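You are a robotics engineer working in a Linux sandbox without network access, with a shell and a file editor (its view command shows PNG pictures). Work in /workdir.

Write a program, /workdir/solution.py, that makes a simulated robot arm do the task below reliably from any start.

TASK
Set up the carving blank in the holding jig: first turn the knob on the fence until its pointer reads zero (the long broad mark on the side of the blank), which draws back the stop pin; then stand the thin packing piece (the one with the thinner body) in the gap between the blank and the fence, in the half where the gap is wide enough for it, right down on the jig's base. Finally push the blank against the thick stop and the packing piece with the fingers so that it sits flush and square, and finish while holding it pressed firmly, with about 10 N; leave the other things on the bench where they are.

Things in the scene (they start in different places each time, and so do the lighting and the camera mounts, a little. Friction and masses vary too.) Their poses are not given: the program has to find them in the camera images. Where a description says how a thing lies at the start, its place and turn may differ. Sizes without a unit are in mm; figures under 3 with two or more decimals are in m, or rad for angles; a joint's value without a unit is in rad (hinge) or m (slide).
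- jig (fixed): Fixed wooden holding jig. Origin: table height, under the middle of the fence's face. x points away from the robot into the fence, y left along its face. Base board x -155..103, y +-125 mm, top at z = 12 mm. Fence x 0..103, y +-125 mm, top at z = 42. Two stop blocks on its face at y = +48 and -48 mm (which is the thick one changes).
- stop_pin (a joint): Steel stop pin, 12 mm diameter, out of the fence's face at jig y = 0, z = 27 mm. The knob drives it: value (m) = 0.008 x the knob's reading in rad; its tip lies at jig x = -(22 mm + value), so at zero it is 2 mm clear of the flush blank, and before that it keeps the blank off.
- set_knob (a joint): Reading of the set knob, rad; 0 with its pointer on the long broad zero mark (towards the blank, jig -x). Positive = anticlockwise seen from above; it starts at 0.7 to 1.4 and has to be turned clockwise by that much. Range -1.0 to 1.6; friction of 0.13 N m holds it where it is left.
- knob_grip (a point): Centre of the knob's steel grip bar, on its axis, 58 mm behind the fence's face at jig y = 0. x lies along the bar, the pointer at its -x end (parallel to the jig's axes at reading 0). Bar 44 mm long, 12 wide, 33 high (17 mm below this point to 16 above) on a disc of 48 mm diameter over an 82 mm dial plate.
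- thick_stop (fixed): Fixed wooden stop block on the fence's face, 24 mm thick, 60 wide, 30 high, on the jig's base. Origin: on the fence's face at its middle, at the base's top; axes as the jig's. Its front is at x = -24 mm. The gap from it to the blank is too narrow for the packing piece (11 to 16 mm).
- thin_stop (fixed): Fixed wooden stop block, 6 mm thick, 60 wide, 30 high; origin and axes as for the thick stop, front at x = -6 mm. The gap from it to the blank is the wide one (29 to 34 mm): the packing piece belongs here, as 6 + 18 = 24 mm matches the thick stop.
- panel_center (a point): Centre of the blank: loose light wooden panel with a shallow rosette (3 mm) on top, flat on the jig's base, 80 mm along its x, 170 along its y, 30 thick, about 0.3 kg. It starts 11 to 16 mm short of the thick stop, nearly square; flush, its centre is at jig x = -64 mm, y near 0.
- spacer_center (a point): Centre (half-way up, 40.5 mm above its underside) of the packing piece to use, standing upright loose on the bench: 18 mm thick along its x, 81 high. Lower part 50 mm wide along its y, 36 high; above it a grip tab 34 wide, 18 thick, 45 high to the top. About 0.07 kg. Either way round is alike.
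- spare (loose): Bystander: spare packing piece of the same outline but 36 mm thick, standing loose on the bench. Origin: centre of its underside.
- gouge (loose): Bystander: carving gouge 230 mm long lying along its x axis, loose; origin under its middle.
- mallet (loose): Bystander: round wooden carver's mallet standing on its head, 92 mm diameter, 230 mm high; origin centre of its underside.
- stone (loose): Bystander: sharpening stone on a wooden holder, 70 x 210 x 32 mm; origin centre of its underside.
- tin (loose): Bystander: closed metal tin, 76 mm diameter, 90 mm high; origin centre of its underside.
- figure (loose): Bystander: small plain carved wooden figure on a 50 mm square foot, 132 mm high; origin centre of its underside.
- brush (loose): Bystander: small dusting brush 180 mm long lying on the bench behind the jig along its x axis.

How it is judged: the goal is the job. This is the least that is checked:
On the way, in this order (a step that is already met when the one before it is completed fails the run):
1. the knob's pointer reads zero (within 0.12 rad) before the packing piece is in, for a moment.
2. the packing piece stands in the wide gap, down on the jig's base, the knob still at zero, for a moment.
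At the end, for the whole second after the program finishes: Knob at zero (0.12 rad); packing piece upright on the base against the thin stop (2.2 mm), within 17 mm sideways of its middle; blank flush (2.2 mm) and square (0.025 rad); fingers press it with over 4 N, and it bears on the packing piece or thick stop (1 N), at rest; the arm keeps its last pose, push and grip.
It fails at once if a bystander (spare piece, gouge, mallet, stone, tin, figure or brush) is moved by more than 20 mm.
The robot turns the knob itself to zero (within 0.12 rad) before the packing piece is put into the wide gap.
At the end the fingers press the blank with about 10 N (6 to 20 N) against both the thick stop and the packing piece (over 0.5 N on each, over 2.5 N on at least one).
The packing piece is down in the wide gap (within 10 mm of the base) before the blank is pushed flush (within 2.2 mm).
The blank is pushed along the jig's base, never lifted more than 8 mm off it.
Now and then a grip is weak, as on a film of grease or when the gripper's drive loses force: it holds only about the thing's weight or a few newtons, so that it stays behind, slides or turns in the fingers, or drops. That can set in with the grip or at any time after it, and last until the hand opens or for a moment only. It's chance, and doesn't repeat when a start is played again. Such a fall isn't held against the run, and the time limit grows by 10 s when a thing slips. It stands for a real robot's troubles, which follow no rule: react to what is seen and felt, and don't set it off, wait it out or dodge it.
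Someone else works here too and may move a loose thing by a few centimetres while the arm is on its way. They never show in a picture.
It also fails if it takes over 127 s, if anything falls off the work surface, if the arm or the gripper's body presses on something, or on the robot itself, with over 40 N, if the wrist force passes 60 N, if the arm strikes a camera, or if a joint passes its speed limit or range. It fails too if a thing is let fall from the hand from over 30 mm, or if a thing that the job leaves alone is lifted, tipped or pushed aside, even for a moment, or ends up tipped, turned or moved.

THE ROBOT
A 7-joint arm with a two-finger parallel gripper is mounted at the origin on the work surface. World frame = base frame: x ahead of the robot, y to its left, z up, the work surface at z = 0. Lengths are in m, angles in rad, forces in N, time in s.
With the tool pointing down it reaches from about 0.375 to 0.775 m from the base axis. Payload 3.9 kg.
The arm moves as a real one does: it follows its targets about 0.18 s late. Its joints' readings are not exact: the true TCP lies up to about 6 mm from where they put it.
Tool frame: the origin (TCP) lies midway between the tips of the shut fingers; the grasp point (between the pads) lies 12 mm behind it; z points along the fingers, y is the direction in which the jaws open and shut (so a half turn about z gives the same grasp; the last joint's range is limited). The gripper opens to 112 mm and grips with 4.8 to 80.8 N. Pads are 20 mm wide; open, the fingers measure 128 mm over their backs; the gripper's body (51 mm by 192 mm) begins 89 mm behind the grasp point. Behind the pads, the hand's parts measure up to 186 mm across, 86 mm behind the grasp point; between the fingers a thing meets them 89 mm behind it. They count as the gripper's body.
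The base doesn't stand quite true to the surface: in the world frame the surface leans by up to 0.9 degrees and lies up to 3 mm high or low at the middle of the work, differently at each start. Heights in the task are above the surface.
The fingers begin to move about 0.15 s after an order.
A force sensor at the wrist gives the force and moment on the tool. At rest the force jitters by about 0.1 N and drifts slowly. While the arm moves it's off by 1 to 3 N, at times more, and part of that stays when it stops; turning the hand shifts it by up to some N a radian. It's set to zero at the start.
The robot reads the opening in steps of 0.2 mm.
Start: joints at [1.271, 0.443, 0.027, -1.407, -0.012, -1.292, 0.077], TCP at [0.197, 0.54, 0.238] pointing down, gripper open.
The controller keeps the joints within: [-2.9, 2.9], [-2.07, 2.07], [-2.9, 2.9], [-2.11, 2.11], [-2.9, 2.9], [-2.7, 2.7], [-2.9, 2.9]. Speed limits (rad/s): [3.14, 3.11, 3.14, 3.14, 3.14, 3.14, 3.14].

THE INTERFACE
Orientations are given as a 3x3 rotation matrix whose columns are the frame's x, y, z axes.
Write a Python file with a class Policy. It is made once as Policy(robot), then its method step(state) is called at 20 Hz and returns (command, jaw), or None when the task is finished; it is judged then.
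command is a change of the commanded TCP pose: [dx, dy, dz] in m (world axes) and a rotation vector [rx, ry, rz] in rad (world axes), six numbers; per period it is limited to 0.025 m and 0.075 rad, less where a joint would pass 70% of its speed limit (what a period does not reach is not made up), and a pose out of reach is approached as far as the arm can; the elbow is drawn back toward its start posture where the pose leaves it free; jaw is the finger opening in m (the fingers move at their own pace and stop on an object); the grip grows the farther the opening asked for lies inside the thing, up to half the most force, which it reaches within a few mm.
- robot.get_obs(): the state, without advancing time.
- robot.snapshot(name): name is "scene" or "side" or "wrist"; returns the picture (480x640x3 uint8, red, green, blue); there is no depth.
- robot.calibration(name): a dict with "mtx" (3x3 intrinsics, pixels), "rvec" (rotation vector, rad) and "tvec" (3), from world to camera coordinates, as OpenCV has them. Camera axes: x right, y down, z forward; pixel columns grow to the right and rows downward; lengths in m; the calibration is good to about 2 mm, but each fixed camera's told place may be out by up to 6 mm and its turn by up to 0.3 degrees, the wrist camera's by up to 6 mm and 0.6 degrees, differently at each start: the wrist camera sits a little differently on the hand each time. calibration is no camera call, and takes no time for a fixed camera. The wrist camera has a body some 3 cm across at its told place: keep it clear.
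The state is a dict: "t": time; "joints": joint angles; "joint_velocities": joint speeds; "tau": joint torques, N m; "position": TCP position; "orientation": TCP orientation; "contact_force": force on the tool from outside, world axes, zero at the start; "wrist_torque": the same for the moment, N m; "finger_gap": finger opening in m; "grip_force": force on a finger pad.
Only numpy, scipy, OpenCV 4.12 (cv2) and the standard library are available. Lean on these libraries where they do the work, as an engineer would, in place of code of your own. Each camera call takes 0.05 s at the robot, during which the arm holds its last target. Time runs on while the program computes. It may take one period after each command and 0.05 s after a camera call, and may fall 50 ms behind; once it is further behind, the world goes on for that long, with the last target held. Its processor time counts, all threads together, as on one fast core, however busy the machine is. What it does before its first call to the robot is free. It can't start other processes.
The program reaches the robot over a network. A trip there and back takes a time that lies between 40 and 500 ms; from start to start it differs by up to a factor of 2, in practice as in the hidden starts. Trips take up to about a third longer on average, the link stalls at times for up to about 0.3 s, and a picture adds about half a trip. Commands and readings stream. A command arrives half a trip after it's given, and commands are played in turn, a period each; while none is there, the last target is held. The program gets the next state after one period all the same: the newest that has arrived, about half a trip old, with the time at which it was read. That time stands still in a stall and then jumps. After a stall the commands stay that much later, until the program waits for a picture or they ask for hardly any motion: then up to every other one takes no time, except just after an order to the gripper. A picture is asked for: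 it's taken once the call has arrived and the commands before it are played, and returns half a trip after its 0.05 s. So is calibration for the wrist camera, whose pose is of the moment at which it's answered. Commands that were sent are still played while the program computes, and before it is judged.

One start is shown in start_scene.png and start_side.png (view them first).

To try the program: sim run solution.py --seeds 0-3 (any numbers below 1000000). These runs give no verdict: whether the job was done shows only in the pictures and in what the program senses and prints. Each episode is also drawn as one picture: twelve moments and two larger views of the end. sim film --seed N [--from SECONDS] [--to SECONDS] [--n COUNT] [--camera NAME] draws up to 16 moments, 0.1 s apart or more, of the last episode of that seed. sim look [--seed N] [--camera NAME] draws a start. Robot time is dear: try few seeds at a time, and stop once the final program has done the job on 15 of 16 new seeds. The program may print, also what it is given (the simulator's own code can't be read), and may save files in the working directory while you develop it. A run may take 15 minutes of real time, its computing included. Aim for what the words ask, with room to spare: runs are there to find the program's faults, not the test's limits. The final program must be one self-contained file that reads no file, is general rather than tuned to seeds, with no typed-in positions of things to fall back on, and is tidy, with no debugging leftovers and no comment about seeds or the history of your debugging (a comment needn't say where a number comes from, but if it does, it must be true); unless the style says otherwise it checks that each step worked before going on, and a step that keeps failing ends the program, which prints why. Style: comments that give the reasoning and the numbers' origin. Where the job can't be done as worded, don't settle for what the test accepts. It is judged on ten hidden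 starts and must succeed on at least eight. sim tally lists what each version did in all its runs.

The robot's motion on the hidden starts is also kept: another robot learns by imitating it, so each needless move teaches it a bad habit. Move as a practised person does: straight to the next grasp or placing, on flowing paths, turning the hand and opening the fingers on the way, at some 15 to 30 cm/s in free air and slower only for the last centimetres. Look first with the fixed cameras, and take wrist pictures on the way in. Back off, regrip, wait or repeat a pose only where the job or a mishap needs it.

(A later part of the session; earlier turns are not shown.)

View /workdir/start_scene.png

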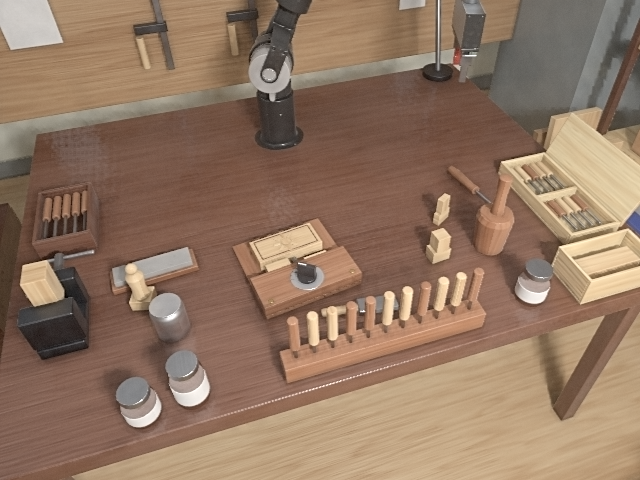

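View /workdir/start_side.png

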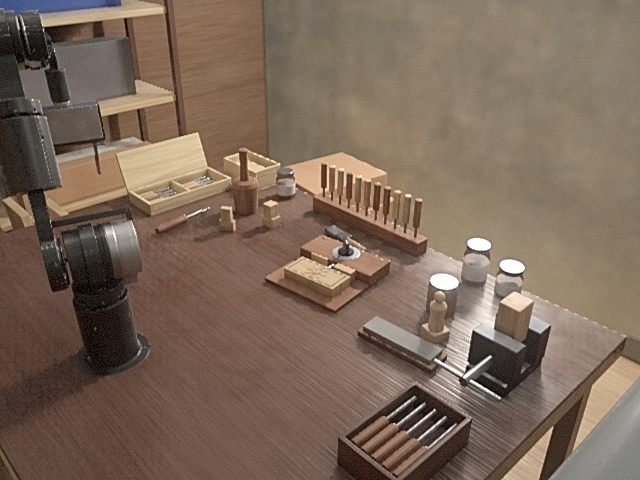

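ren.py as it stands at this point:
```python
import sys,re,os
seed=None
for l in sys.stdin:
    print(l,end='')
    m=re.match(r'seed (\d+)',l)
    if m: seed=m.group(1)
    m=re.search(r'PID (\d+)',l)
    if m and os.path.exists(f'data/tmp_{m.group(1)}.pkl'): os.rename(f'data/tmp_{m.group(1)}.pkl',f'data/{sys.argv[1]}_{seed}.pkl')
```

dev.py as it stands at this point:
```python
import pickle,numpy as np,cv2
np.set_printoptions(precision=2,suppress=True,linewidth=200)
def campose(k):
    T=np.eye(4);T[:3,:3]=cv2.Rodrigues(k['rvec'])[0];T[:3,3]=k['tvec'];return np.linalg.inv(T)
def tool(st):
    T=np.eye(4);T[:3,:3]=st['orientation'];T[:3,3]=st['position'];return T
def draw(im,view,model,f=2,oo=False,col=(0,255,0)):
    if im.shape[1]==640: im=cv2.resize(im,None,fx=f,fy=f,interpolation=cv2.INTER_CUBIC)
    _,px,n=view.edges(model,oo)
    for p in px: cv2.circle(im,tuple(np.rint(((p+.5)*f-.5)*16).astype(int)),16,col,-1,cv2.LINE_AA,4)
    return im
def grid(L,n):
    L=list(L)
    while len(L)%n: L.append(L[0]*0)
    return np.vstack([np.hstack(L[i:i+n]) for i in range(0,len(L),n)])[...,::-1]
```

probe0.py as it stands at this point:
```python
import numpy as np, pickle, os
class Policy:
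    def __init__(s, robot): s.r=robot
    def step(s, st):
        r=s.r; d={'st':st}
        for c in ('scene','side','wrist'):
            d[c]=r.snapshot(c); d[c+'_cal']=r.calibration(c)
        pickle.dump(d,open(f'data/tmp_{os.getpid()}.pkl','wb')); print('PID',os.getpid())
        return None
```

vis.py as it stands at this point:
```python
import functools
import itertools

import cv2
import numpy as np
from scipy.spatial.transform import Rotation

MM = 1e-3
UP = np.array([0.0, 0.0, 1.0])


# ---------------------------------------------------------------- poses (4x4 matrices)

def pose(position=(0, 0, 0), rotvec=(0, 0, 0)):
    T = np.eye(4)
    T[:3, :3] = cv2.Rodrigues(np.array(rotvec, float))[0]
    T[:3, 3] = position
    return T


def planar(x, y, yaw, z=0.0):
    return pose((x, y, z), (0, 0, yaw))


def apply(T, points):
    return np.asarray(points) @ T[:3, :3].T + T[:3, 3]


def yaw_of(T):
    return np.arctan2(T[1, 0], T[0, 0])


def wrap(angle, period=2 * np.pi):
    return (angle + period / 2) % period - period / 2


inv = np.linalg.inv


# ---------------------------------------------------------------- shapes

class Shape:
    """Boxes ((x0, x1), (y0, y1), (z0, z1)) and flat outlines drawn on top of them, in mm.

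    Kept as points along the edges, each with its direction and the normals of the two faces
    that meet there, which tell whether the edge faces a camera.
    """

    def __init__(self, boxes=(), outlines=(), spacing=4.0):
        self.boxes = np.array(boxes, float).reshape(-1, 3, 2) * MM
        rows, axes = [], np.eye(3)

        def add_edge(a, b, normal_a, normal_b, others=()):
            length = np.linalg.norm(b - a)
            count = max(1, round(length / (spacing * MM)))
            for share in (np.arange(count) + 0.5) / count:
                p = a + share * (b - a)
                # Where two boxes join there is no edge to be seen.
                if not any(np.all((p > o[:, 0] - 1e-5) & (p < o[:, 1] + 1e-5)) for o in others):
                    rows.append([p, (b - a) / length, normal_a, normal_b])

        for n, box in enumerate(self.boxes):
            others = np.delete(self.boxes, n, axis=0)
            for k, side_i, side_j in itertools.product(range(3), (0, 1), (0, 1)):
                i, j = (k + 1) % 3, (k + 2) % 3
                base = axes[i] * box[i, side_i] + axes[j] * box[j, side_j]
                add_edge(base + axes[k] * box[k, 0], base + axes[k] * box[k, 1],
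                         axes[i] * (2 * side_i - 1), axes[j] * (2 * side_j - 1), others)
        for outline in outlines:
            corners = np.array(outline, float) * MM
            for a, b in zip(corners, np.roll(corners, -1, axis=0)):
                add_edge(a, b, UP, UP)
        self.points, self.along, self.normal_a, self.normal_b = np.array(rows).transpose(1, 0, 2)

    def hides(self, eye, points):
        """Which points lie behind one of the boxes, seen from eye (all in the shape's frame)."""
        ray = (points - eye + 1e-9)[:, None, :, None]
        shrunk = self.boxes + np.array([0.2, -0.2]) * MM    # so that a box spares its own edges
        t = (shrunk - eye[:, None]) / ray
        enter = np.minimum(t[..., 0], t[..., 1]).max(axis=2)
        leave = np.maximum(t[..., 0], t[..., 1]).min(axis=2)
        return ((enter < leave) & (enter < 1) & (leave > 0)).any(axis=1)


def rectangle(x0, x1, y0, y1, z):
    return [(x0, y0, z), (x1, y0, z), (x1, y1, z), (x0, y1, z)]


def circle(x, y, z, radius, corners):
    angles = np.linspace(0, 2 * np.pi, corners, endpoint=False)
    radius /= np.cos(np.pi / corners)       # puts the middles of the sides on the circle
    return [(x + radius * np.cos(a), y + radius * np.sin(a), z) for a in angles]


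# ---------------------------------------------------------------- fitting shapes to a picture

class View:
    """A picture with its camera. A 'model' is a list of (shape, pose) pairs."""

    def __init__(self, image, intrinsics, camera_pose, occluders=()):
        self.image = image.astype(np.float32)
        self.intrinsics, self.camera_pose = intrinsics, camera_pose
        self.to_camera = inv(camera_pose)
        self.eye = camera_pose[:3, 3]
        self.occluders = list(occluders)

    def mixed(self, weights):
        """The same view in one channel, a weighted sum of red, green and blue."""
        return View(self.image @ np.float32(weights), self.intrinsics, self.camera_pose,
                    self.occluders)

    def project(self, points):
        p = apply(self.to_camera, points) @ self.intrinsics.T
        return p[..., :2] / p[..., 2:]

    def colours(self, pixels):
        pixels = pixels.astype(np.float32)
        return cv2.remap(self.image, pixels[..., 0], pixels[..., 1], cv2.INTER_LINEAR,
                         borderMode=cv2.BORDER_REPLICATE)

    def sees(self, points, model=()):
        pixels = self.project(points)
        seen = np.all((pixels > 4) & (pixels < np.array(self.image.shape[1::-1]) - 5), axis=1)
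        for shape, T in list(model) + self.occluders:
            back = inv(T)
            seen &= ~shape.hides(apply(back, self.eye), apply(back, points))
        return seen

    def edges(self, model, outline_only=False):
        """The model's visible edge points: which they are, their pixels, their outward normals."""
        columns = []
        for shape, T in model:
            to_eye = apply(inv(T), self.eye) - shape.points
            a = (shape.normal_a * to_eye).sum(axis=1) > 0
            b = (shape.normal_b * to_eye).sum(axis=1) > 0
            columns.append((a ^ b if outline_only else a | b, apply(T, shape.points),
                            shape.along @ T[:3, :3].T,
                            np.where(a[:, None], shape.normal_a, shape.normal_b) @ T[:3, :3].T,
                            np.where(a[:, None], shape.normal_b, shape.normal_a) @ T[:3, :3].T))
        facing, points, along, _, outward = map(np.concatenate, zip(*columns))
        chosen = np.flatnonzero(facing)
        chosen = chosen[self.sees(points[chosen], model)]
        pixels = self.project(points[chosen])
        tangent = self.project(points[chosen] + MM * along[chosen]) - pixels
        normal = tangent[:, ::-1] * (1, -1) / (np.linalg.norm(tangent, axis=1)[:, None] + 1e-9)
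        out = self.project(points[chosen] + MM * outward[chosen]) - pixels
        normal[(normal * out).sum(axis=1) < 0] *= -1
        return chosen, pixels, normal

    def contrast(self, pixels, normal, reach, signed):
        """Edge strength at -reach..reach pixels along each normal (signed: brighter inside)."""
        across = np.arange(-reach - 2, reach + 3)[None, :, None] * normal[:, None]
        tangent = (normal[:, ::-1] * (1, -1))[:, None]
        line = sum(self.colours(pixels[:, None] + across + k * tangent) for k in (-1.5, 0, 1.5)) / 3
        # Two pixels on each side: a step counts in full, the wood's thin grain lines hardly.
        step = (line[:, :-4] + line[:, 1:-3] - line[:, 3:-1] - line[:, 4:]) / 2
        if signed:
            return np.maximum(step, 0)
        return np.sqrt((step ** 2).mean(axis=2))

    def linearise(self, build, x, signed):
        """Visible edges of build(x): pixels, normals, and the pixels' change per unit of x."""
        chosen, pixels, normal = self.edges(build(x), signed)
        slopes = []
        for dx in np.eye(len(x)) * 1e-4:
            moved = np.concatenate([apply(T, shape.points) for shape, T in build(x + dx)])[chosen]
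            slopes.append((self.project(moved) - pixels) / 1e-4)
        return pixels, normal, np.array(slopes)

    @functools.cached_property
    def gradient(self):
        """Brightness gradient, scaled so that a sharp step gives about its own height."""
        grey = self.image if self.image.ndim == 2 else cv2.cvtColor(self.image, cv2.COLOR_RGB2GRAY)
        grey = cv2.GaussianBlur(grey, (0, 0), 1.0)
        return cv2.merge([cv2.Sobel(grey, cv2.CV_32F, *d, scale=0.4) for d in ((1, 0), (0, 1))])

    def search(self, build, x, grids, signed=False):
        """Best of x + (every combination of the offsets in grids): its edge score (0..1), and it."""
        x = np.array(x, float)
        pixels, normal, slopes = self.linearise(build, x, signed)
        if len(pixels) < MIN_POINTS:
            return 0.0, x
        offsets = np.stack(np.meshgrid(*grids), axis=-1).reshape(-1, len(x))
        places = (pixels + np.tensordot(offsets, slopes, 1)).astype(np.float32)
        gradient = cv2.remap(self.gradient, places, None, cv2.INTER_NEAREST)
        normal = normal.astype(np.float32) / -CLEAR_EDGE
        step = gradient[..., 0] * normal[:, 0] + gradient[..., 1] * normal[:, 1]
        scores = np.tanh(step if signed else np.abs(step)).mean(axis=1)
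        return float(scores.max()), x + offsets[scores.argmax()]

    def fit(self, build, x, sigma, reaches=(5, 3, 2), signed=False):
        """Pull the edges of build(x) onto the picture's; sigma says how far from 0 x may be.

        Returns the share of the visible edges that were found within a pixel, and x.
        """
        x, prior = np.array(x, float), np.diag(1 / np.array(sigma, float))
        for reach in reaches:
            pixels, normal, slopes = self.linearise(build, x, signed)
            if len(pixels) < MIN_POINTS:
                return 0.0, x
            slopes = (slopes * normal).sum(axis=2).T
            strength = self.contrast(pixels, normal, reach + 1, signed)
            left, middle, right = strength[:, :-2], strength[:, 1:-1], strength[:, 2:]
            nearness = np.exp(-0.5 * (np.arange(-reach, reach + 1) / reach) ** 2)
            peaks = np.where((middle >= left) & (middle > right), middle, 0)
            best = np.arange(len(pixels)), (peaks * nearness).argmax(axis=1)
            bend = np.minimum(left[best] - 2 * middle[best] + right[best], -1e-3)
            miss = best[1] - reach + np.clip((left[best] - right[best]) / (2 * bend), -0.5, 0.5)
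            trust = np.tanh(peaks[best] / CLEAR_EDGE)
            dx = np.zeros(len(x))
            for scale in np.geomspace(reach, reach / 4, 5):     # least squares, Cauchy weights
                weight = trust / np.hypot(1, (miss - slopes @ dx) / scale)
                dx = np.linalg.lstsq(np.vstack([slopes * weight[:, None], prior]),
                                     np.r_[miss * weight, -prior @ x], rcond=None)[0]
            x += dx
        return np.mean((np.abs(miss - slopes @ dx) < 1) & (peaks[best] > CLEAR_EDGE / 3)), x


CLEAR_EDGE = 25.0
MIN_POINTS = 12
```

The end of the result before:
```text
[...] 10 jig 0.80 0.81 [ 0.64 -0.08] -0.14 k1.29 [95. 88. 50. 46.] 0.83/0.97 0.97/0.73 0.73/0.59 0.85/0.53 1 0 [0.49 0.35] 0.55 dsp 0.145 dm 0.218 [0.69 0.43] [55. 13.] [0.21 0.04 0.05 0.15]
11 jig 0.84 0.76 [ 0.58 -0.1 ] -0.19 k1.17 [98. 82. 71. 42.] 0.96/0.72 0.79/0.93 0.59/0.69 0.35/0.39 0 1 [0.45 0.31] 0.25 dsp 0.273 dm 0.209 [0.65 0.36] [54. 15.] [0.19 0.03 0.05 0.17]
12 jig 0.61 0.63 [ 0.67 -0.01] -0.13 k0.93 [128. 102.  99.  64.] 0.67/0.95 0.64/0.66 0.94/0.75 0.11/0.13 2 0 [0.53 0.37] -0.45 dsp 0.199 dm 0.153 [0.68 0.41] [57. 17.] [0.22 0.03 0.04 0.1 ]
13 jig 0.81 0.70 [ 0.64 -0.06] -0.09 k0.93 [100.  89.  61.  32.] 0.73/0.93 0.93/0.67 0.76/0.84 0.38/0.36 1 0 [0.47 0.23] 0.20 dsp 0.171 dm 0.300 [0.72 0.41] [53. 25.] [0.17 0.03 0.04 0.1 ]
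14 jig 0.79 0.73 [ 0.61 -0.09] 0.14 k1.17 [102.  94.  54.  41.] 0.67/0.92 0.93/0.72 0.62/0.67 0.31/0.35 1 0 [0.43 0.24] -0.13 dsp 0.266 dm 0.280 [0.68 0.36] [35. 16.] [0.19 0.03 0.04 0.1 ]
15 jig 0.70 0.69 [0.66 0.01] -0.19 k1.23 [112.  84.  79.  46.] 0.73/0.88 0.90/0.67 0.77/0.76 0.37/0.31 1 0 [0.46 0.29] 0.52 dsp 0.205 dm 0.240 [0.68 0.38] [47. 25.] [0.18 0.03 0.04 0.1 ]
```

```bash
cd /workdir; cat > body.py <<'E'


# ---------------------------------------------------------------- the things (mm, from the task)

def piece_shape(thickness):
    x = (-thickness / 2, thickness / 2)
    return Shape([(x, (-25, 25), (0, 36)), (x, (-17, 17), (36, 81))])


def stops_shape(wide_side):
    thin, thick = 48 * wide_side, -48 * wide_side
    return Shape([((-6, 0), (thin - 30, thin + 30), (12, 42)),
                  ((-24, 0), (thick - 30, thick + 30), (12, 42))])


# The heights of the dial plate and of the knob's bar, the bar's white stripe and the pads'
# outline are not in the task; they were measured in wrist pictures.
JIG = Shape([((-155, 103), (-125, 125), (0, 12)), ((0, 103), (-125, 125), (12, 42))],
            [circle(58, 0, 44, 41, 48)], spacing=7)
STOPS = {side: stops_shape(side) for side in (1, -1)}
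KNOB = Shape([((-22, 22), (-6, 6), (0, 33))], [rectangle(-21, -1, -2, 2, 33)], spacing=2)
BLANK = Shape([((-40, 40), (-85, 85), (0, 30))], spacing=6)
PIECE, SPARE = piece_shape(18), piece_shape(36)
PAD = Shape([((-9.2, 9.2), (-0.9, 0.9), (-55, -2))], spacing=1.5)
# Generous boxes round a finger and the gripper's body, to leave out what they hide.
FINGER = Shape([((-12, 12), (-5.5, 5.5), (-45, 1)), ((-15, 15), (-5.5, 12), (-100, -35))], spacing=99)
HAND_BODY = Shape([((-27, 27), (-100, 100), (-150, -99))], spacing=99)

BASE_TOP, FENCE_TOP = 12 * MM, 42 * MM
KNOB_FOOT = np.array([58, 0, 50]) * MM      # in the jig's frame; the bar is 33 mm high
BLANK_START_X = -77.5 * MM                  # middle of the range in which its centre starts
BLANK_FLUSH_X = -64 * MM
BLANK_HALF = 40 * MM
STOP_Y, THIN_STOP_X = 48 * MM, -6 * MM
PIECE_THICKNESS, PIECE_HEIGHT, BAR_WIDTH = 18 * MM, 81 * MM, 12 * MM
PAD_HALF_WIDTH = 10 * MM
MAX_REACH = 0.79                            # 0.775 m and the fixed cameras' error

# Colour channels (weights of red, green, blue) in which a thing stands out from the bench.
PALE = (0, 1.6, -1.2)       # light wood: yellowish, unlike glare on the dark red bench
ORANGE = (1, 0, -1)         # the mallet's darker wood
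RED = (1, -1.5, 0)          # the finger pads


def span(half, step):
    return np.arange(-round(half / step), round(half / step) + 1) * step


def best_of(results):
    return max(results, key=lambda result: result[0])


def knob_pose(jig, reading):
    return jig @ pose(KNOB_FOOT, (0, 0, reading))


def blank_pose(jig, blank):
    return jig @ planar(*blank, z=BASE_TOP)


# ---------------------------------------------------------------- the fixed cameras

def find_jig(view):
    """Match a painted plan of the jig to a plan view of the bench, then fit its edges."""
    cell, half = 7.5 * MM, 0.15
    xs, ys = np.arange(0.2, 1.0, cell), np.arange(-0.7, 0.7, cell)
    X, Y = np.meshgrid(xs, ys, indexing="ij")
    plan = view.colours(view.project(np.dstack([X, Y, np.full_like(X, FENCE_TOP)])))
    U, V = np.meshgrid(span(half, cell), span(half, cell), indexing="ij")
    matches = []
    for yaw in span(0.75, 0.125):       # its x axis points away from the robot
        x = (np.cos(yaw) * U + np.sin(yaw) * V) / MM
        y = (np.cos(yaw) * V - np.sin(yaw) * U) / MM
        # Typical colours; the match ignores the overall brightness and contrast.
        paint = np.full(U.shape + (3,), (115, 85, 75), np.float32)              # bench
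        paint[(x > -130) & (x < 120) & (abs(y) < 125)] = (185, 130, 100)        # base, fence
        paint[(abs(x + 78) < 40) & (abs(y) < 85)] = (225, 185, 145)             # blank
        paint[np.hypot(x - 58, y) < 41] = (160, 160, 160)                       # dial
        paint[np.hypot(x - 50, y) < 24] = (65, 65, 65)                          # knob
        _, score, _, (col, row) = cv2.minMaxLoc(cv2.matchTemplate(plan, paint, cv2.TM_CCOEFF_NORMED))
        matches.append((score, planar(xs[row] + half, ys[col] + half, yaw)))
    rough = best_of(matches)[1]

    def build(x):
        jig = rough @ planar(*x)
        return [(JIG, jig), (BLANK, blank_pose(jig, (BLANK_START_X, 0, 0)))]

    _, x = view.search(build, (0, 0, 0), [span(0.016, 0.002), span(0.012, 0.002), span(0.1, 0.02)])
    quality, x = view.fit(build, x, (0.02, 0.02, 0.1), (3, 2))
    return quality, rough @ planar(*x)


def levelled(view, weights, jig):
    """One colour channel, scaled by the blank's top so that a dim picture counts as a bright one."""
    view = view.mixed(weights)
    top = [(BLANK_START_X + x, y, FENCE_TOP) for x in span(0.03, 0.01) for y in span(0.07, 0.01)]
    view.image *= 120 / np.median(view.colours(view.project(apply(jig, [top]))))
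    return view


def standing_things(views, weights, jig, inside, outside, count):
    """The likeliest places on the bench for a thing of a given outline, with their scores.

    inside and outside are probe points (sideways, up; mm) on the thing and just off it.
    """
    X, Y = np.meshgrid(np.arange(0.25, 0.85, 0.006), np.arange(-0.65, 0.65, 0.006), indexing="ij")
    ground = np.dstack([X, Y, 0 * X])
    votes = []
    for view in views:
        view = levelled(view, weights, jig)
        view.image = cv2.blur(view.image, (3, 3))
        sideways = np.cross(ground - view.eye, UP)
        sideways /= np.linalg.norm(sideways, axis=2)[..., None]
        on, off = ([view.colours(view.project(ground + MM * (s * sideways + z * UP))) for s, z in probes]
                   for probes in (inside, outside))
        votes.append(np.min(on, axis=0) - np.mean(off, axis=0))
    # The two cameras can disagree by a centimetre, so the second votes for its neighbours too.
    score = votes[0] + ndimage.maximum_filter(votes[1], 5)
    score[over_jig(jig, ground, 0.015)] = -np.inf
    peaks = score == ndimage.maximum_filter(score, 9)
    order = np.argsort(-score[peaks])[:count]
    return list(zip(score[peaks][order], ground[peaks][order]))


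def over_jig(jig, points, margin):
    local = apply(inv(jig), points)
    return (abs(local[..., 0] + 0.026) < 0.129 + margin) & (abs(local[..., 1]) < 0.125 + margin)


def match_upright(view, shape, place, grid, step=np.pi / 10):
    """Score and pose of an upright piece near place, by its outline in a PALE view."""
    def build(x):
        return [(shape, pose(place) @ planar(*x))]

    _, x = best_of(view.search(build, (0, 0, yaw), [grid, grid, [0]], signed=True)
                   for yaw in np.arange(0, np.pi, step))
    _, x = view.fit(build, x, (0.1, 0.1, 9), (3, 2, 2), signed=True)
    return view.search(build, x, [[0]] * 3, signed=True)[0], build(x)[0][1]


def find_pieces(views, jig):
    """Candidate poses of the thin packing piece, likeliest first."""
    places = standing_things(views, PALE, jig, [(0, 5), (0, 25), (0, 50), (0, 75)],
                             [(-42, 15), (42, 15), (-35, 65), (35, 65), (0, 115), (0, -35)], 5)
    view, grid, ranked = levelled(views[0], PALE, jig), span(0.021, 0.003), []
    for vote, place in places:
        if np.hypot(*place[:2]) < MAX_REACH:
            thin, piece = match_upright(view, PIECE, place, grid)
            thick, _ = match_upright(view, SPARE, place, grid)
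            # A good fit counts, so does a better one than the spare's, and the votes a little.
            ranked.append((thin + 0.5 * (thin - thick) + 0.003 * vote, piece))
    return [piece for _, piece in sorted(ranked, key=lambda entry: -entry[0])]


def find_mallet(views, jig, near):
    """Where the mallet stands if it is near a place: the only thing as high as the wrist camera."""
    head = [(0, 20), (-30, 30), (30, 30), (-30, 90), (30, 90)]
    handle = [(0, 150), (0, 180), (0, 205)]
    around = [(-60, 30), (60, 30), (-60, 90), (60, 90), (-35, 210), (35, 210), (0, -65)]
    places = standing_things(views, ORANGE, jig, head + handle, around, 2)
    return next((p for _, p in places if 0.07 < np.linalg.norm(p - near) < 0.35), None)


# ---------------------------------------------------------------- the wrist camera

def true_mount(image, intrinsics, mount, gap):
    """Correct the camera's told place on the hand (up to 6 mm out) by where it sees the pads."""
    view = View(image, intrinsics, mount).mixed(RED)

    def build(x):
        return [(PAD, pose(x) @ pose((0, side * (gap / 2 + 0.9 * MM), 0))) for side in (1, -1)]

    _, x = view.search(build, (0, 0, 0), [span(0.009, 0.001)] * 2 + [span(0.008, 0.002)], signed=True)
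    quality, x = view.fit(build, x, (0.005,) * 3, (3, 2, 2), signed=True)
    return quality, pose(-x) @ mount


def hand_model(hand, gap):
    finger = pose((0, gap / 2 + 4.5 * MM, 0))
    return [(HAND_BODY, hand), (FINGER, hand @ finger), (FINGER, hand @ planar(0, 0, np.pi) @ finger)]


def fit_jig(view, jig, blank, wide_side):
    """Refit the jig (all six freedoms) and the blank on it (x, y, turn)."""
    stops = [STOPS[wide_side]] if wide_side else []

    def build(x):
        moved = jig @ pose(x[:3], x[3:6])
        return ([(shape, moved) for shape in [JIG] + stops]
                + [(BLANK, blank_pose(moved, blank + x[6:]))])

    # Before the first wrist picture, the scene camera's and the arm's errors add up to 2 cm.
    grid = span(0.008 if wide_side else 0.021, 0.0015)
    _, x = view.search(lambda x: build(np.r_[x, np.zeros(6)]), (0, 0, 0),
                       [grid, grid, span(0.004 if wide_side else 0.012, 0.004)])
    sigma = (0.02, 0.02, 0.02, 0.02, 0.02, 0.1, 0.02, 0.02, 0.1)
    _, x = view.fit(build, np.r_[x, np.zeros(6)], sigma, (6, 4))
    # The blank is loose, so it is looked for afresh.
    _, x[6:] = view.search(lambda b: build(np.r_[x[:6], b])[-1:], x[6:],
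                           [span(0.018, 0.001), span(0.03, 0.002), span(0.06, 0.02)], signed=True)
    quality, x = view.fit(build, x, sigma, (4, 3, 2))
    return quality, jig @ pose(x[:3], x[3:6]), blank + x[6:]


def find_wide_side(view, jig):
    """+1 or -1: the half of the jig (y) with the thin stop, where the dark base shows."""
    view, tones = view.mixed(PALE), []
    for side in (1, -1):
        top = apply(jig, [(x * MM, side * y * MM, FENCE_TOP)
                          for x in (-11, -14, -17, -20) for y in range(22, 76, 3)])
        seen = view.sees(top)
        tones.append(np.median(view.colours(view.project(top[None, seen if seen.any() else ~seen]))))
    return 1 if tones[0] < tones[1] else -1


def read_knob(view, jig, guess, spread):
    def build(x):
        return [(KNOB, knob_pose(jig, 0) @ planar(*x))]

    # The turn is too large to be linearised at once, so it is searched in slices.
    _, x = best_of(view.search(build, (0, 0, reading), [span(0.001, 0.001)] * 2 + [span(0.08, 0.02)])
                   for reading in guess + span(spread, 0.16))
    quality, x = view.fit(build, x, (0.001, 0.001, 9), (2, 2))
    return quality, x[2]


def find_piece_below(view, expected):
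    """The upright thin piece within 6 cm of where it was, or None."""
    pale = view.mixed(PALE)
    score, piece = match_upright(pale, PIECE, expected[:3, 3], span(0.06, 0.003), np.pi / 16)
    rival, _ = match_upright(pale, SPARE, piece[:3, 3], span(0.012, 0.003))

    def build(x):
        return [(PIECE, piece @ pose(x[:3], (0, 0, x[3])))]

    quality, x = view.fit(build, np.zeros(4), (0.005, 0.005, 0.003, 0.2), (3, 2, 2))
    note('piece', score, rival, quality, x, view=view, model=build(x))
    return build(x)[0][1] if score > max(0.6, rival) else None


def fit_held_piece(view, hand, grasp):
    """The piece's pose in the hand. Between flat pads it can only slide along them and turn."""
    pivot = pose((0, 0, -0.02))

    def slipped(x):
        return pivot @ pose((x[0], 0, x[1]), (0, x[2], 0)) @ inv(pivot) @ grasp

    def build(x):
        return [(PIECE, hand @ slipped(x))]

    quality, x = view.fit(build, np.zeros(3), (0.002, 0.002, 0.01), (4, 3, 2))
    note('held', quality, x, view=view, model=build(x))
    return quality, slipped(x)


# ---------------------------------------------------------------- moving

PERIOD = 0.05
TRAVEL, APPROACH = 0.28, 0.14       # m/s in free air, and down between things
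TURN_SPEED = 1.25                   # rad/s, under the controller's 1.5 so that no step is clipped
BLEND = np.hanning(11)[1:-1] / np.hanning(11).sum()     # rounds starts, stops and corners
WRIST_RANGE = 2.7                   # rad either side of "camera outward"; the last joint has 2.9
FULLY_OPEN = 0.112
CAMERA_OFFSET = 0.085               # of the wrist camera along the tool's x, from its calibration
PRESS_FORCE = 10.0
TRIES = 4


def downward(position, yaw):
    return pose(position, (0, 0, yaw)) @ pose(rotvec=(np.pi, 0, 0))


def raised(T, height):
    return pose(height * UP) @ T


def turn_between(start, end):
    return Rotation.from_matrix(end[:3, :3] @ start[:3, :3].T).as_rotvec()


class Failed(Exception):
    """A step keeps failing; the message says why."""


def note(*a, **k):
    pass


class Policy:
    """The job is one generator; each yield is one control period."""

    def __init__(self, robot):
        cv2.setNumThreads(1)        # processor time counts over all threads
        self.robot = robot
        self.state = self.target = self.sent = None
        self.jaw = FULLY_OPEN
        self.mount = self.intrinsics = None
        self.mount_checked = False
        self.jig = self.wide_side = self.reading = self.mallet = None
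        self.blank = np.array([BLANK_START_X, 0.0, 0.0])        # x, y, turn on the jig
        self.candidates = []
        self.force_zero = np.zeros(3)
        self.script = self.job()

    def step(self, state):
        self.state = state
        if self.target is None:
            self.target = self.sent = self.hand()
        try:
            next(self.script)
        except StopIteration:
            return None
        except Failed as reason:
            print(f"Stopped: {reason}")
            return None
        command = np.r_[self.target[:3, 3] - self.sent[:3, 3], turn_between(self.sent, self.target)]
        self.sent = self.target
        return command, self.jaw

    def job(self):
        self.survey()
        yield from self.zero_knob()
        yield from self.insert_piece()
        yield from self.press_blank()

    # ------------------------------------------------------------ senses

    def hand(self):
        T = pose(self.state["position"])
        T[:3, :3] = self.state["orientation"]
        return T

    def force(self):
        return self.state["contact_force"] - self.force_zero

    def camera(self, name):
        told = self.robot.calibration(name)
        return np.array(told["mtx"]), inv(pose(np.ravel(told["tvec"]), np.ravel(told["rvec"])))

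    def fixed_view(self, name):
        return View(self.robot.snapshot(name), *self.camera(name))

    def survey(self):
        views = [self.fixed_view("scene"), self.fixed_view("side")]
        # The arm is at rest, so the wrist camera's told pose gives its told place on the hand.
        self.intrinsics, camera_pose = self.camera("wrist")
        self.mount = inv(self.hand()) @ camera_pose
        quality, self.jig = find_jig(views[0])
        if quality < 0.35:
            raise Failed("the jig is not to be seen")
        self.reading = views[0].search(
            lambda x: [(KNOB, knob_pose(self.jig, 0) @ planar(*x))], (0, 0, 1.05),
            [span(0.004, 0.002)] * 2 + [span(0.36, 0.06)])[1][2]        # it starts at 0.7 to 1.4
        self.candidates = find_pieces(views, self.jig)
        if not self.candidates:
            raise Failed("no packing piece is to be seen within reach")
        self.mallet = find_mallet(views, self.jig, self.candidates[0][:3, 3])
        note('survey', quality, self.jig[:3, 3], yaw_of(self.jig), self.reading, self.candidates[0][:3, 3], self.mallet)

    def look(self):
        """A wrist picture, once the arm has caught up with its target (it is 0.18 s late)."""
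        yield from self.pause(0.2)
        image = self.robot.snapshot("wrist")
        self.state = self.robot.get_obs()
        self.force_zero = self.state["contact_force"].copy()
        gap = self.state["finger_gap"]
        if not self.mount_checked:
            quality, mount = true_mount(image, self.intrinsics, self.mount, gap)
            note('mount', quality, mount[:3, 3] - self.mount[:3, 3])
            if quality < 0.4:
                raise Failed("the finger pads are not where the wrist camera should see them")
            self.mount, self.mount_checked = mount, True
        return View(image, self.intrinsics, self.hand() @ self.mount, hand_model(self.hand(), gap))

    def refit_jig(self, view):
        """The arm's readings are off by a different amount in each posture, so each step refits."""
        quality, jig, blank = fit_jig(view, self.jig, self.blank, self.wide_side)
        note('jig', quality, jig[:3, 3] - self.jig[:3, 3], blank, view=view,
             model=[(JIG, jig), (BLANK, blank_pose(jig, blank))])
        if quality < 0.45:
            raise Failed("the jig's edges do not fit the wrist picture")
        self.jig, self.blank = jig, blank

    # ------------------------------------------------------------ motions

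    def pause(self, seconds):
        for _ in range(round(seconds / PERIOD)):
            yield

    def wait_for(self, condition, seconds):
        for _ in range(round(seconds / PERIOD)):
            if condition():
                return True
            yield
        return False

    def move(self, *legs):
        """Flow through legs of (pose, speed[, jaw opening from the leg's start]) and stop."""
        poses, times = [self.target], [0.0]
        for goal, speed, *_ in legs:
            length = np.linalg.norm(goal[:3, 3] - poses[-1][:3, 3])
            angle = np.linalg.norm(turn_between(poses[-1], goal))
            times.append(times[-1] + max(length / speed, angle / TURN_SPEED, PERIOD))
            poses.append(goal)
        poses = np.array(poses)
        # Straight legs at constant speed, then a moving average over 0.45 s.
        pad = len(BLEND) - 1
        clock = np.clip(np.arange(1 - pad, times[-1] / PERIOD + pad + 1) * PERIOD, 0, times[-1])
        path = np.array([np.convolve(np.interp(clock, times, poses[:, k, 3]), BLEND, "valid")
                         for k in range(3)]).T
        slerp = Slerp(times, Rotation.from_matrix(poses[:, :3, :3]))
        turns = slerp(clock)
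        for n, position in enumerate(path):
            leg = legs[max(np.searchsorted(times, clock[n + pad // 2]) - 1, 0)]
            if len(leg) > 2:
                self.jaw = leg[2]
            self.target = pose(position, turns[n:n + len(BLEND)].mean(BLEND).as_rotvec())
            yield

    def shift(self, offset):
        self.target = pose(offset) @ self.target

    def close_on(self, width):
        """Grip firmly; True if the fingers stop at about that width."""
        self.jaw = 0.0
        gaps = []

        def stopped():
            gaps.append((self.state["t"], self.state["finger_gap"]))
            earlier = [gap for t, gap in gaps if t < self.state["t"] - 0.12]
            moved = self.state["finger_gap"] < gaps[0][1] - 1 * MM
            return moved and earlier and earlier[-1] - self.state["finger_gap"] < 0.3 * MM

        yield from self.wait_for(stopped, 2.5)
        note('closed', self.state["finger_gap"], self.state["grip_force"], self.force())
        return abs(self.state["finger_gap"] - width) < 2.5 * MM

    def release(self, opening):
        self.jaw = opening
        yield from self.pause(0.2)      # the fingers start 0.15 s late, the arm later still

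    def on_jig(self, x, y, z, turn=0.0):
        return downward(apply(self.jig, (x, y, z)), yaw_of(self.jig) + turn)

    def clear_of(self, top):
        """The present target, raised until the fingertips are 2 cm above a thing that high."""
        return raised(self.target, max(0.0, self.jig[2, 3] + top + 0.02 - self.target[2, 3]))

    # ------------------------------------------------------------ step 1: the knob

    def zero_knob(self):
        x, y, foot = KNOB_FOOT
        way = []
        for _ in range(TRIES):
            # From 4 cm above the bar the camera sees the dial, the fence and both stops.
            yield from self.move(*way, (self.on_jig(x, y, foot + 0.075, self.reading), TRAVEL))
            view = yield from self.look()
            self.refit_jig(view)
            self.wide_side = self.wide_side or find_wide_side(view, self.jig)
            quality, self.reading = read_knob(view, self.jig, self.reading, 0.8 if way else 0.32)
            note('knob', quality, self.reading, self.wide_side, view=view, model=[(KNOB, knob_pose(self.jig, self.reading))])
            if abs(self.reading) < 0.04:
                return
            # Fingertips 8 mm above the disc: the pads cover 25 of the bar's 33 mm.
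            grip = self.on_jig(x, y, foot + 0.008, self.reading)
            yield from self.move((raised(grip, 0.04), APPROACH, 0.04), (grip, APPROACH))
            turned = (yield from self.close_on(BAR_WIDTH)) and (yield from self.turn_knob())
            yield from self.release(0.06)
            if turned:
                return
            way = [(raised(self.target, 0.04), APPROACH)]
        raise Failed("the knob does not follow the fingers to zero")

    def turn_knob(self):
        """Turn the gripped bar to zero; True if it is still flat between the pads there.

        A bar that lags by 0.05 rad holds the 20 mm pads 1 mm farther apart.
        """
        goal = downward(self.target[:3, 3], yaw_of(self.jig))
        yield from self.move((goal, APPROACH))
        yield from self.wait_for(lambda: abs(turn_between(self.hand(), goal)[2]) < 0.02, 1.5)
        self.reading = 0.0
        note('turned', self.state["finger_gap"], self.state["grip_force"], self.force())
        return self.state["finger_gap"] < BAR_WIDTH + 1 * MM

    # ------------------------------------------------------------ step 2: the packing piece

    def grasp_for(self, piece):
        """Pads on the wide faces, tips 38 mm up: 8 mm above the fence once the piece is in.

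        Of the two ways round, the one with less turning, unless the wrist's range or the
        mallet rules it out.
        """
        position = apply(piece, (0, 0, 0.038))
        outward = np.arctan2(position[1], position[0])

        def cost(yaw):
            camera = position[:2] + CAMERA_OFFSET * np.array([np.cos(yaw), np.sin(yaw)])
            crowded = self.mallet is not None and np.linalg.norm(camera - self.mallet[:2]) < 0.08
            return (abs(wrap(yaw - outward) - wrap(yaw_of(self.target) - outward))
                    + 4 * crowded + 9 * (abs(wrap(yaw - outward)) > WRIST_RANGE))

        return downward(position, min(yaw_of(piece) + np.array([1, -1]) * np.pi / 2, key=cost))

    def pick_piece(self):
        """Returns the piece's pose in the hand."""
        for _ in range(TRIES):
            if not self.candidates:
                raise Failed("the thin packing piece is not to be found")
            hover = raised(self.grasp_for(self.candidates[0]), 0.085)
            yield from self.move((self.clear_of(0.085), APPROACH), (hover, TRAVEL, 0.07))
            piece = find_piece_below((yield from self.look()), self.candidates[0])
            if piece is None:
                self.candidates.pop(0)
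                continue
            note('moved', piece[:3, 3] - self.candidates[0][:3, 3], wrap(yaw_of(piece) - yaw_of(self.candidates[0]), np.pi))
            self.candidates[0] = piece
            grip = self.grasp_for(piece)
            yield from self.move((raised(grip, 0.06), APPROACH, 0.05), (grip, APPROACH))
            if (yield from self.close_on(PIECE_THICKNESS)):
                grasp = inv(self.hand()) @ piece
                # Closing pads centre and square the piece.
                return pose((grasp[0, 3], 0, grasp[2, 3])) @ pose(rotvec=(np.pi, 0, 0)) @ planar(0, 0, np.pi / 2)
            yield from self.release(0.07)
        raise Failed("the fingers keep missing the packing piece")

    def seat_for(self, grasp):
        """The hand's pose with the piece on the base, midway between thin stop and blank."""
        y = self.wide_side * STOP_Y
        face = self.blank[0] + BLANK_HALF - self.blank[2] * (y - self.blank[1])
        position = apply(self.jig, ((THIN_STOP_X + face) / 2, y, BASE_TOP))
        options = [pose(position, (0, 0, yaw_of(self.jig) + half)) @ inv(grasp) for half in (0, np.pi)]
        return min(options, key=lambda T: np.linalg.norm(turn_between(self.target, T)))

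    def insert_piece(self):
        grasp = yield from self.pick_piece()
        # Carried 10 cm up it clears the spare piece and the knob.
        yield from self.move((raised(self.target, 0.10), TRAVEL),
                             (raised(self.seat_for(grasp), 0.075), TRAVEL))
        view = yield from self.look()
        note('carried', self.state["finger_gap"], self.state["grip_force"])
        if self.state["finger_gap"] < 0.01:
            raise Failed("dropped")
        _, grasp = fit_held_piece(view, self.hand(), grasp)
        view.occluders.append((PIECE, self.hand() @ grasp))
        self.refit_jig(view)
        note('knob', *read_knob(view, self.jig, 0, 0.32))
        seat = self.seat_for(grasp)
        yield from self.move((raised(seat, 0.045), APPROACH, PIECE_THICKNESS - 1 * MM),
                             (raised(seat, 0.012), APPROACH), (raised(seat, 0.002), 0.04))
        while self.force()[2] < 3 and self.target[2, 3] > seat[2, 3] - 0.008:
            self.shift(-0.004 * PERIOD * UP)
            yield
        note('seated', self.hand()[:3, 3] - seat[:3, 3], self.target[2, 3] - seat[2, 3], self.force(), self.state["grip_force"])
        self.shift((self.hand()[2, 3] - self.target[2, 3]) * UP)
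        yield from self.release(0.04)

    # ------------------------------------------------------------ step 3: the blank

    def press_blank(self):
        def behind(clearance, z):
            return self.on_jig(self.blank[0] - BLANK_HALF - PAD_HALF_WIDTH - clearance, 0, z)

        yield from self.move((self.clear_of(BASE_TOP + PIECE_HEIGHT), TRAVEL),
                             (behind(0.008, 0.10), TRAVEL, 0.0))
        self.refit_jig((yield from self.look()))
        height = BASE_TOP + 0.012
        flush = BLANK_FLUSH_X - BLANK_HALF - PAD_HALF_WIDTH
        yield from self.move((behind(0.008, height), APPROACH),
                             (self.on_jig(flush - 0.001, 0, height), 0.03))
        ahead = self.jig[:3, 0]
        recent, steady = [0.0] * 10, 0
        for _ in range(200):
            push = -self.force() @ ahead
            coming = 5 / MM * sum(recent)
            advance = np.clip(0.35 * MM * (PRESS_FORCE - push - coming), -0.003, 0.003) * PERIOD
            recent = recent[1:] + [advance]
            lift = np.clip(0.04 * MM * (self.force()[2] - 1), -0.001, 0.001) * PERIOD
            self.shift(advance * ahead + lift * UP)
            steady = steady + 1 if abs(push - PRESS_FORCE) < 1.2 else 0
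            if steady > 14:
                break
            yield
        note('pressed', self.force(), (self.hand()[:3, 3] - self.on_jig(flush, 0, height)[:3, 3]) @ ahead)
        zero = self.force_zero
        self.refit_jig((yield from self.look()))
        self.force_zero = zero
        note('end', self.force())
E
cat > devtail.py <<'E'


# ---- development logging
import os, pickle
_N=[];_L=[];_P=[None]
def _f(a):
    if a is None or isinstance(a,(str,bool)): return str(a)
    return np.array2string(np.asarray(a,float),precision=4,suppress_small=True)
def _save(): 
    with open(f'data/tmp_{os.getpid()}.pkl','wb') as f: pickle.dump((_N,_L,_P[1:]),f)
def note(name,*a,view=None,model=None):
    t=_P[0].state['t']; print('%.1f'%t,name,*map(_f,a))
    if view is not None: _N.append((name,len(_P)-2,view.edges(model)[1]))
_Base=Policy
class _Robot:
    def __init__(s,r): s.r=r
    def get_obs(s): return s.r.get_obs()
    def calibration(s,n): return s.r.calibration(n)
    def snapshot(s,n):
        im=s.r.snapshot(n); p=_P[0]
        _P.append(dict(name=n,im=im,st=s.r.get_obs(),cal=None if n=='wrist' else s.r.calibration(n),mount=p.mount,K=p.intrinsics,jig=p.jig,blank=p.blank,side=p.wide_side)); return im
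class Policy(_Base):
    def __init__(s,r): super().__init__(_Robot(r)); _P[0]=s; print('PID',os.getpid()); s.extra=0; s.np_=0
    def step(s,st):
        if s.extra: out=None
        else: out=super().step(st)
        _L.append((st,s.target,s.jaw))
        if len(_P)!=s.np_ or out is None or (len(_L)%4==0 and np.linalg.norm(st['contact_force'])>25): s.np_=len(_P); _save()
        if out is None and s.extra<25:
            s.extra+=1
            if s.extra==25: note('after',s.force() if s.extra else 0, st['contact_force']-s.force_zero); _save()
            return np.zeros(6),s.jaw
        return out
E
sed -i 's/^from scipy.spatial.transform import Rotation/from scipy import ndimage\nfrom scipy.spatial.transform import Rotation, Slerp/' vis.py
python3 - <<'E'
s=open('vis.py').read()
s=s.replace("""        if signed:
            return np.maximum(step, 0)
        return np.sqrt((step ** 2).mean(axis=2))""","""        step = np.atleast_3d(step)
        return np.maximum(step.mean(axis=2), 0) if signed else np.sqrt((step ** 2).mean(axis=2))""")
open('vis.py','w').write(s)
E
cat > run.sh <<'E'
cat vis.py body.py devtail.py > devrun.py
sim run devrun.py --seeds $1 | python3 ren.py r | grep -v PID
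E
cat > show.py <<'E'
import sys;from dev import *
N,L,P=pickle.load(open(f'data/r_{sys.argv[1]}.pkl','rb'))
ims={}
for i,p in enumerate(P):
    if p['name']=='wrist' or i>1: ims[i]=cv2.resize(p['im'][:400],None,fx=1.5,fy=1.5,interpolation=cv2.INTER_CUBIC)
for name,i,px in N:
    for q in px: cv2.circle(ims[i],tuple(np.rint(((q+.5)*1.5-.5)*16).astype(int)),14,(0,255,0) if name=='jig' else (0,0,255),-1,cv2.LINE_AA,4)
n=2 if len(ims)<7 else 3
g=grid(ims.values(),n);cv2.imwrite('v.png',g)
E
bash run.sh 0; python3 show.py 0
```

```text
seed 0: ran (39.29 s, 0.72 s of it while the program computed)
  peaks (forces smoothed over 0.04 s; joint_speed as a share of its limit): {'wrist_N': 37.32, 'joint_speed': 0.45}
  printed:
    0.0 survey 0.7 [ 0.562  -0.1125  0.    ] -0.1939 0.75 [0.5626 0.2459 0.    ] [0.676 0.46  0.   ]
    5.7 mount 0.7917 [ 0.0023 -0.0004  0.0025]
    5.7 jig 0.8926 [ 0.0186 -0.0015  0.002 ] [-0.0786  0.0042  0.0193]
    5.7 knob 0.6474 0.8187 1.
    7.3 closed 0.0399 0. [ 0.2148  0.0955 -0.1748]
    9.1 jig 0.8013 [-0.001   0.0001  0.0025] [-0.0789  0.0042  0.0117]
    9.1 knob 0.7821 0.8321 1.
    11.1 closed 0.0119 40.291 [-3.5051  0.3888  8.8793]
    12.7 turned 0.0119 40.3639 [ 1.624   3.2584 13.4455]
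    15.8 piece 0.8775 0.4257 0.9079 [ 0.0002 -0.0017  0.0035 -0.0392]
    15.8 moved [ 0.018  -0.001   0.0035] -0.0077
    17.8 closed 0.0179 40.3995 [-0.9584  0.2066  8.2849]
    20.5 carried 0.0179 40.4
    20.5 held 0.4923 [0.0026 0.0004 0.0005]
    20.5 jig 0.9276 [ 0.0032  0.0039 -0.0029] [-0.0786  0.0042  0.0088]
    20.5 knob 0.6987 0.0048
    23.4 seated [ 0.0002  0.0003 -0.0015] -0.005 [-0.4729  0.7574  4.3518] 35.9662
    26.5 jig 0.7946 [-0.0039 -0.0031  0.0014] [-0.0783  0.0044  0.013 ]
    35.6 pressed [-8.5389  3.235   3.1435] 0.0018
    36.4 jig 0.741 [ 0.0011 -0.0012  0.    ] [-0.064   0.0038  0.0012]
    36.4 end [-8.5829  3.1942  2.7859]
    36.4 after [-8.5829  3.1942  2.7859] [-7.756   2.531  -1.1706]
seed 0 drawn, picture: /workdir/pics/film_21_0.png
1 run
```

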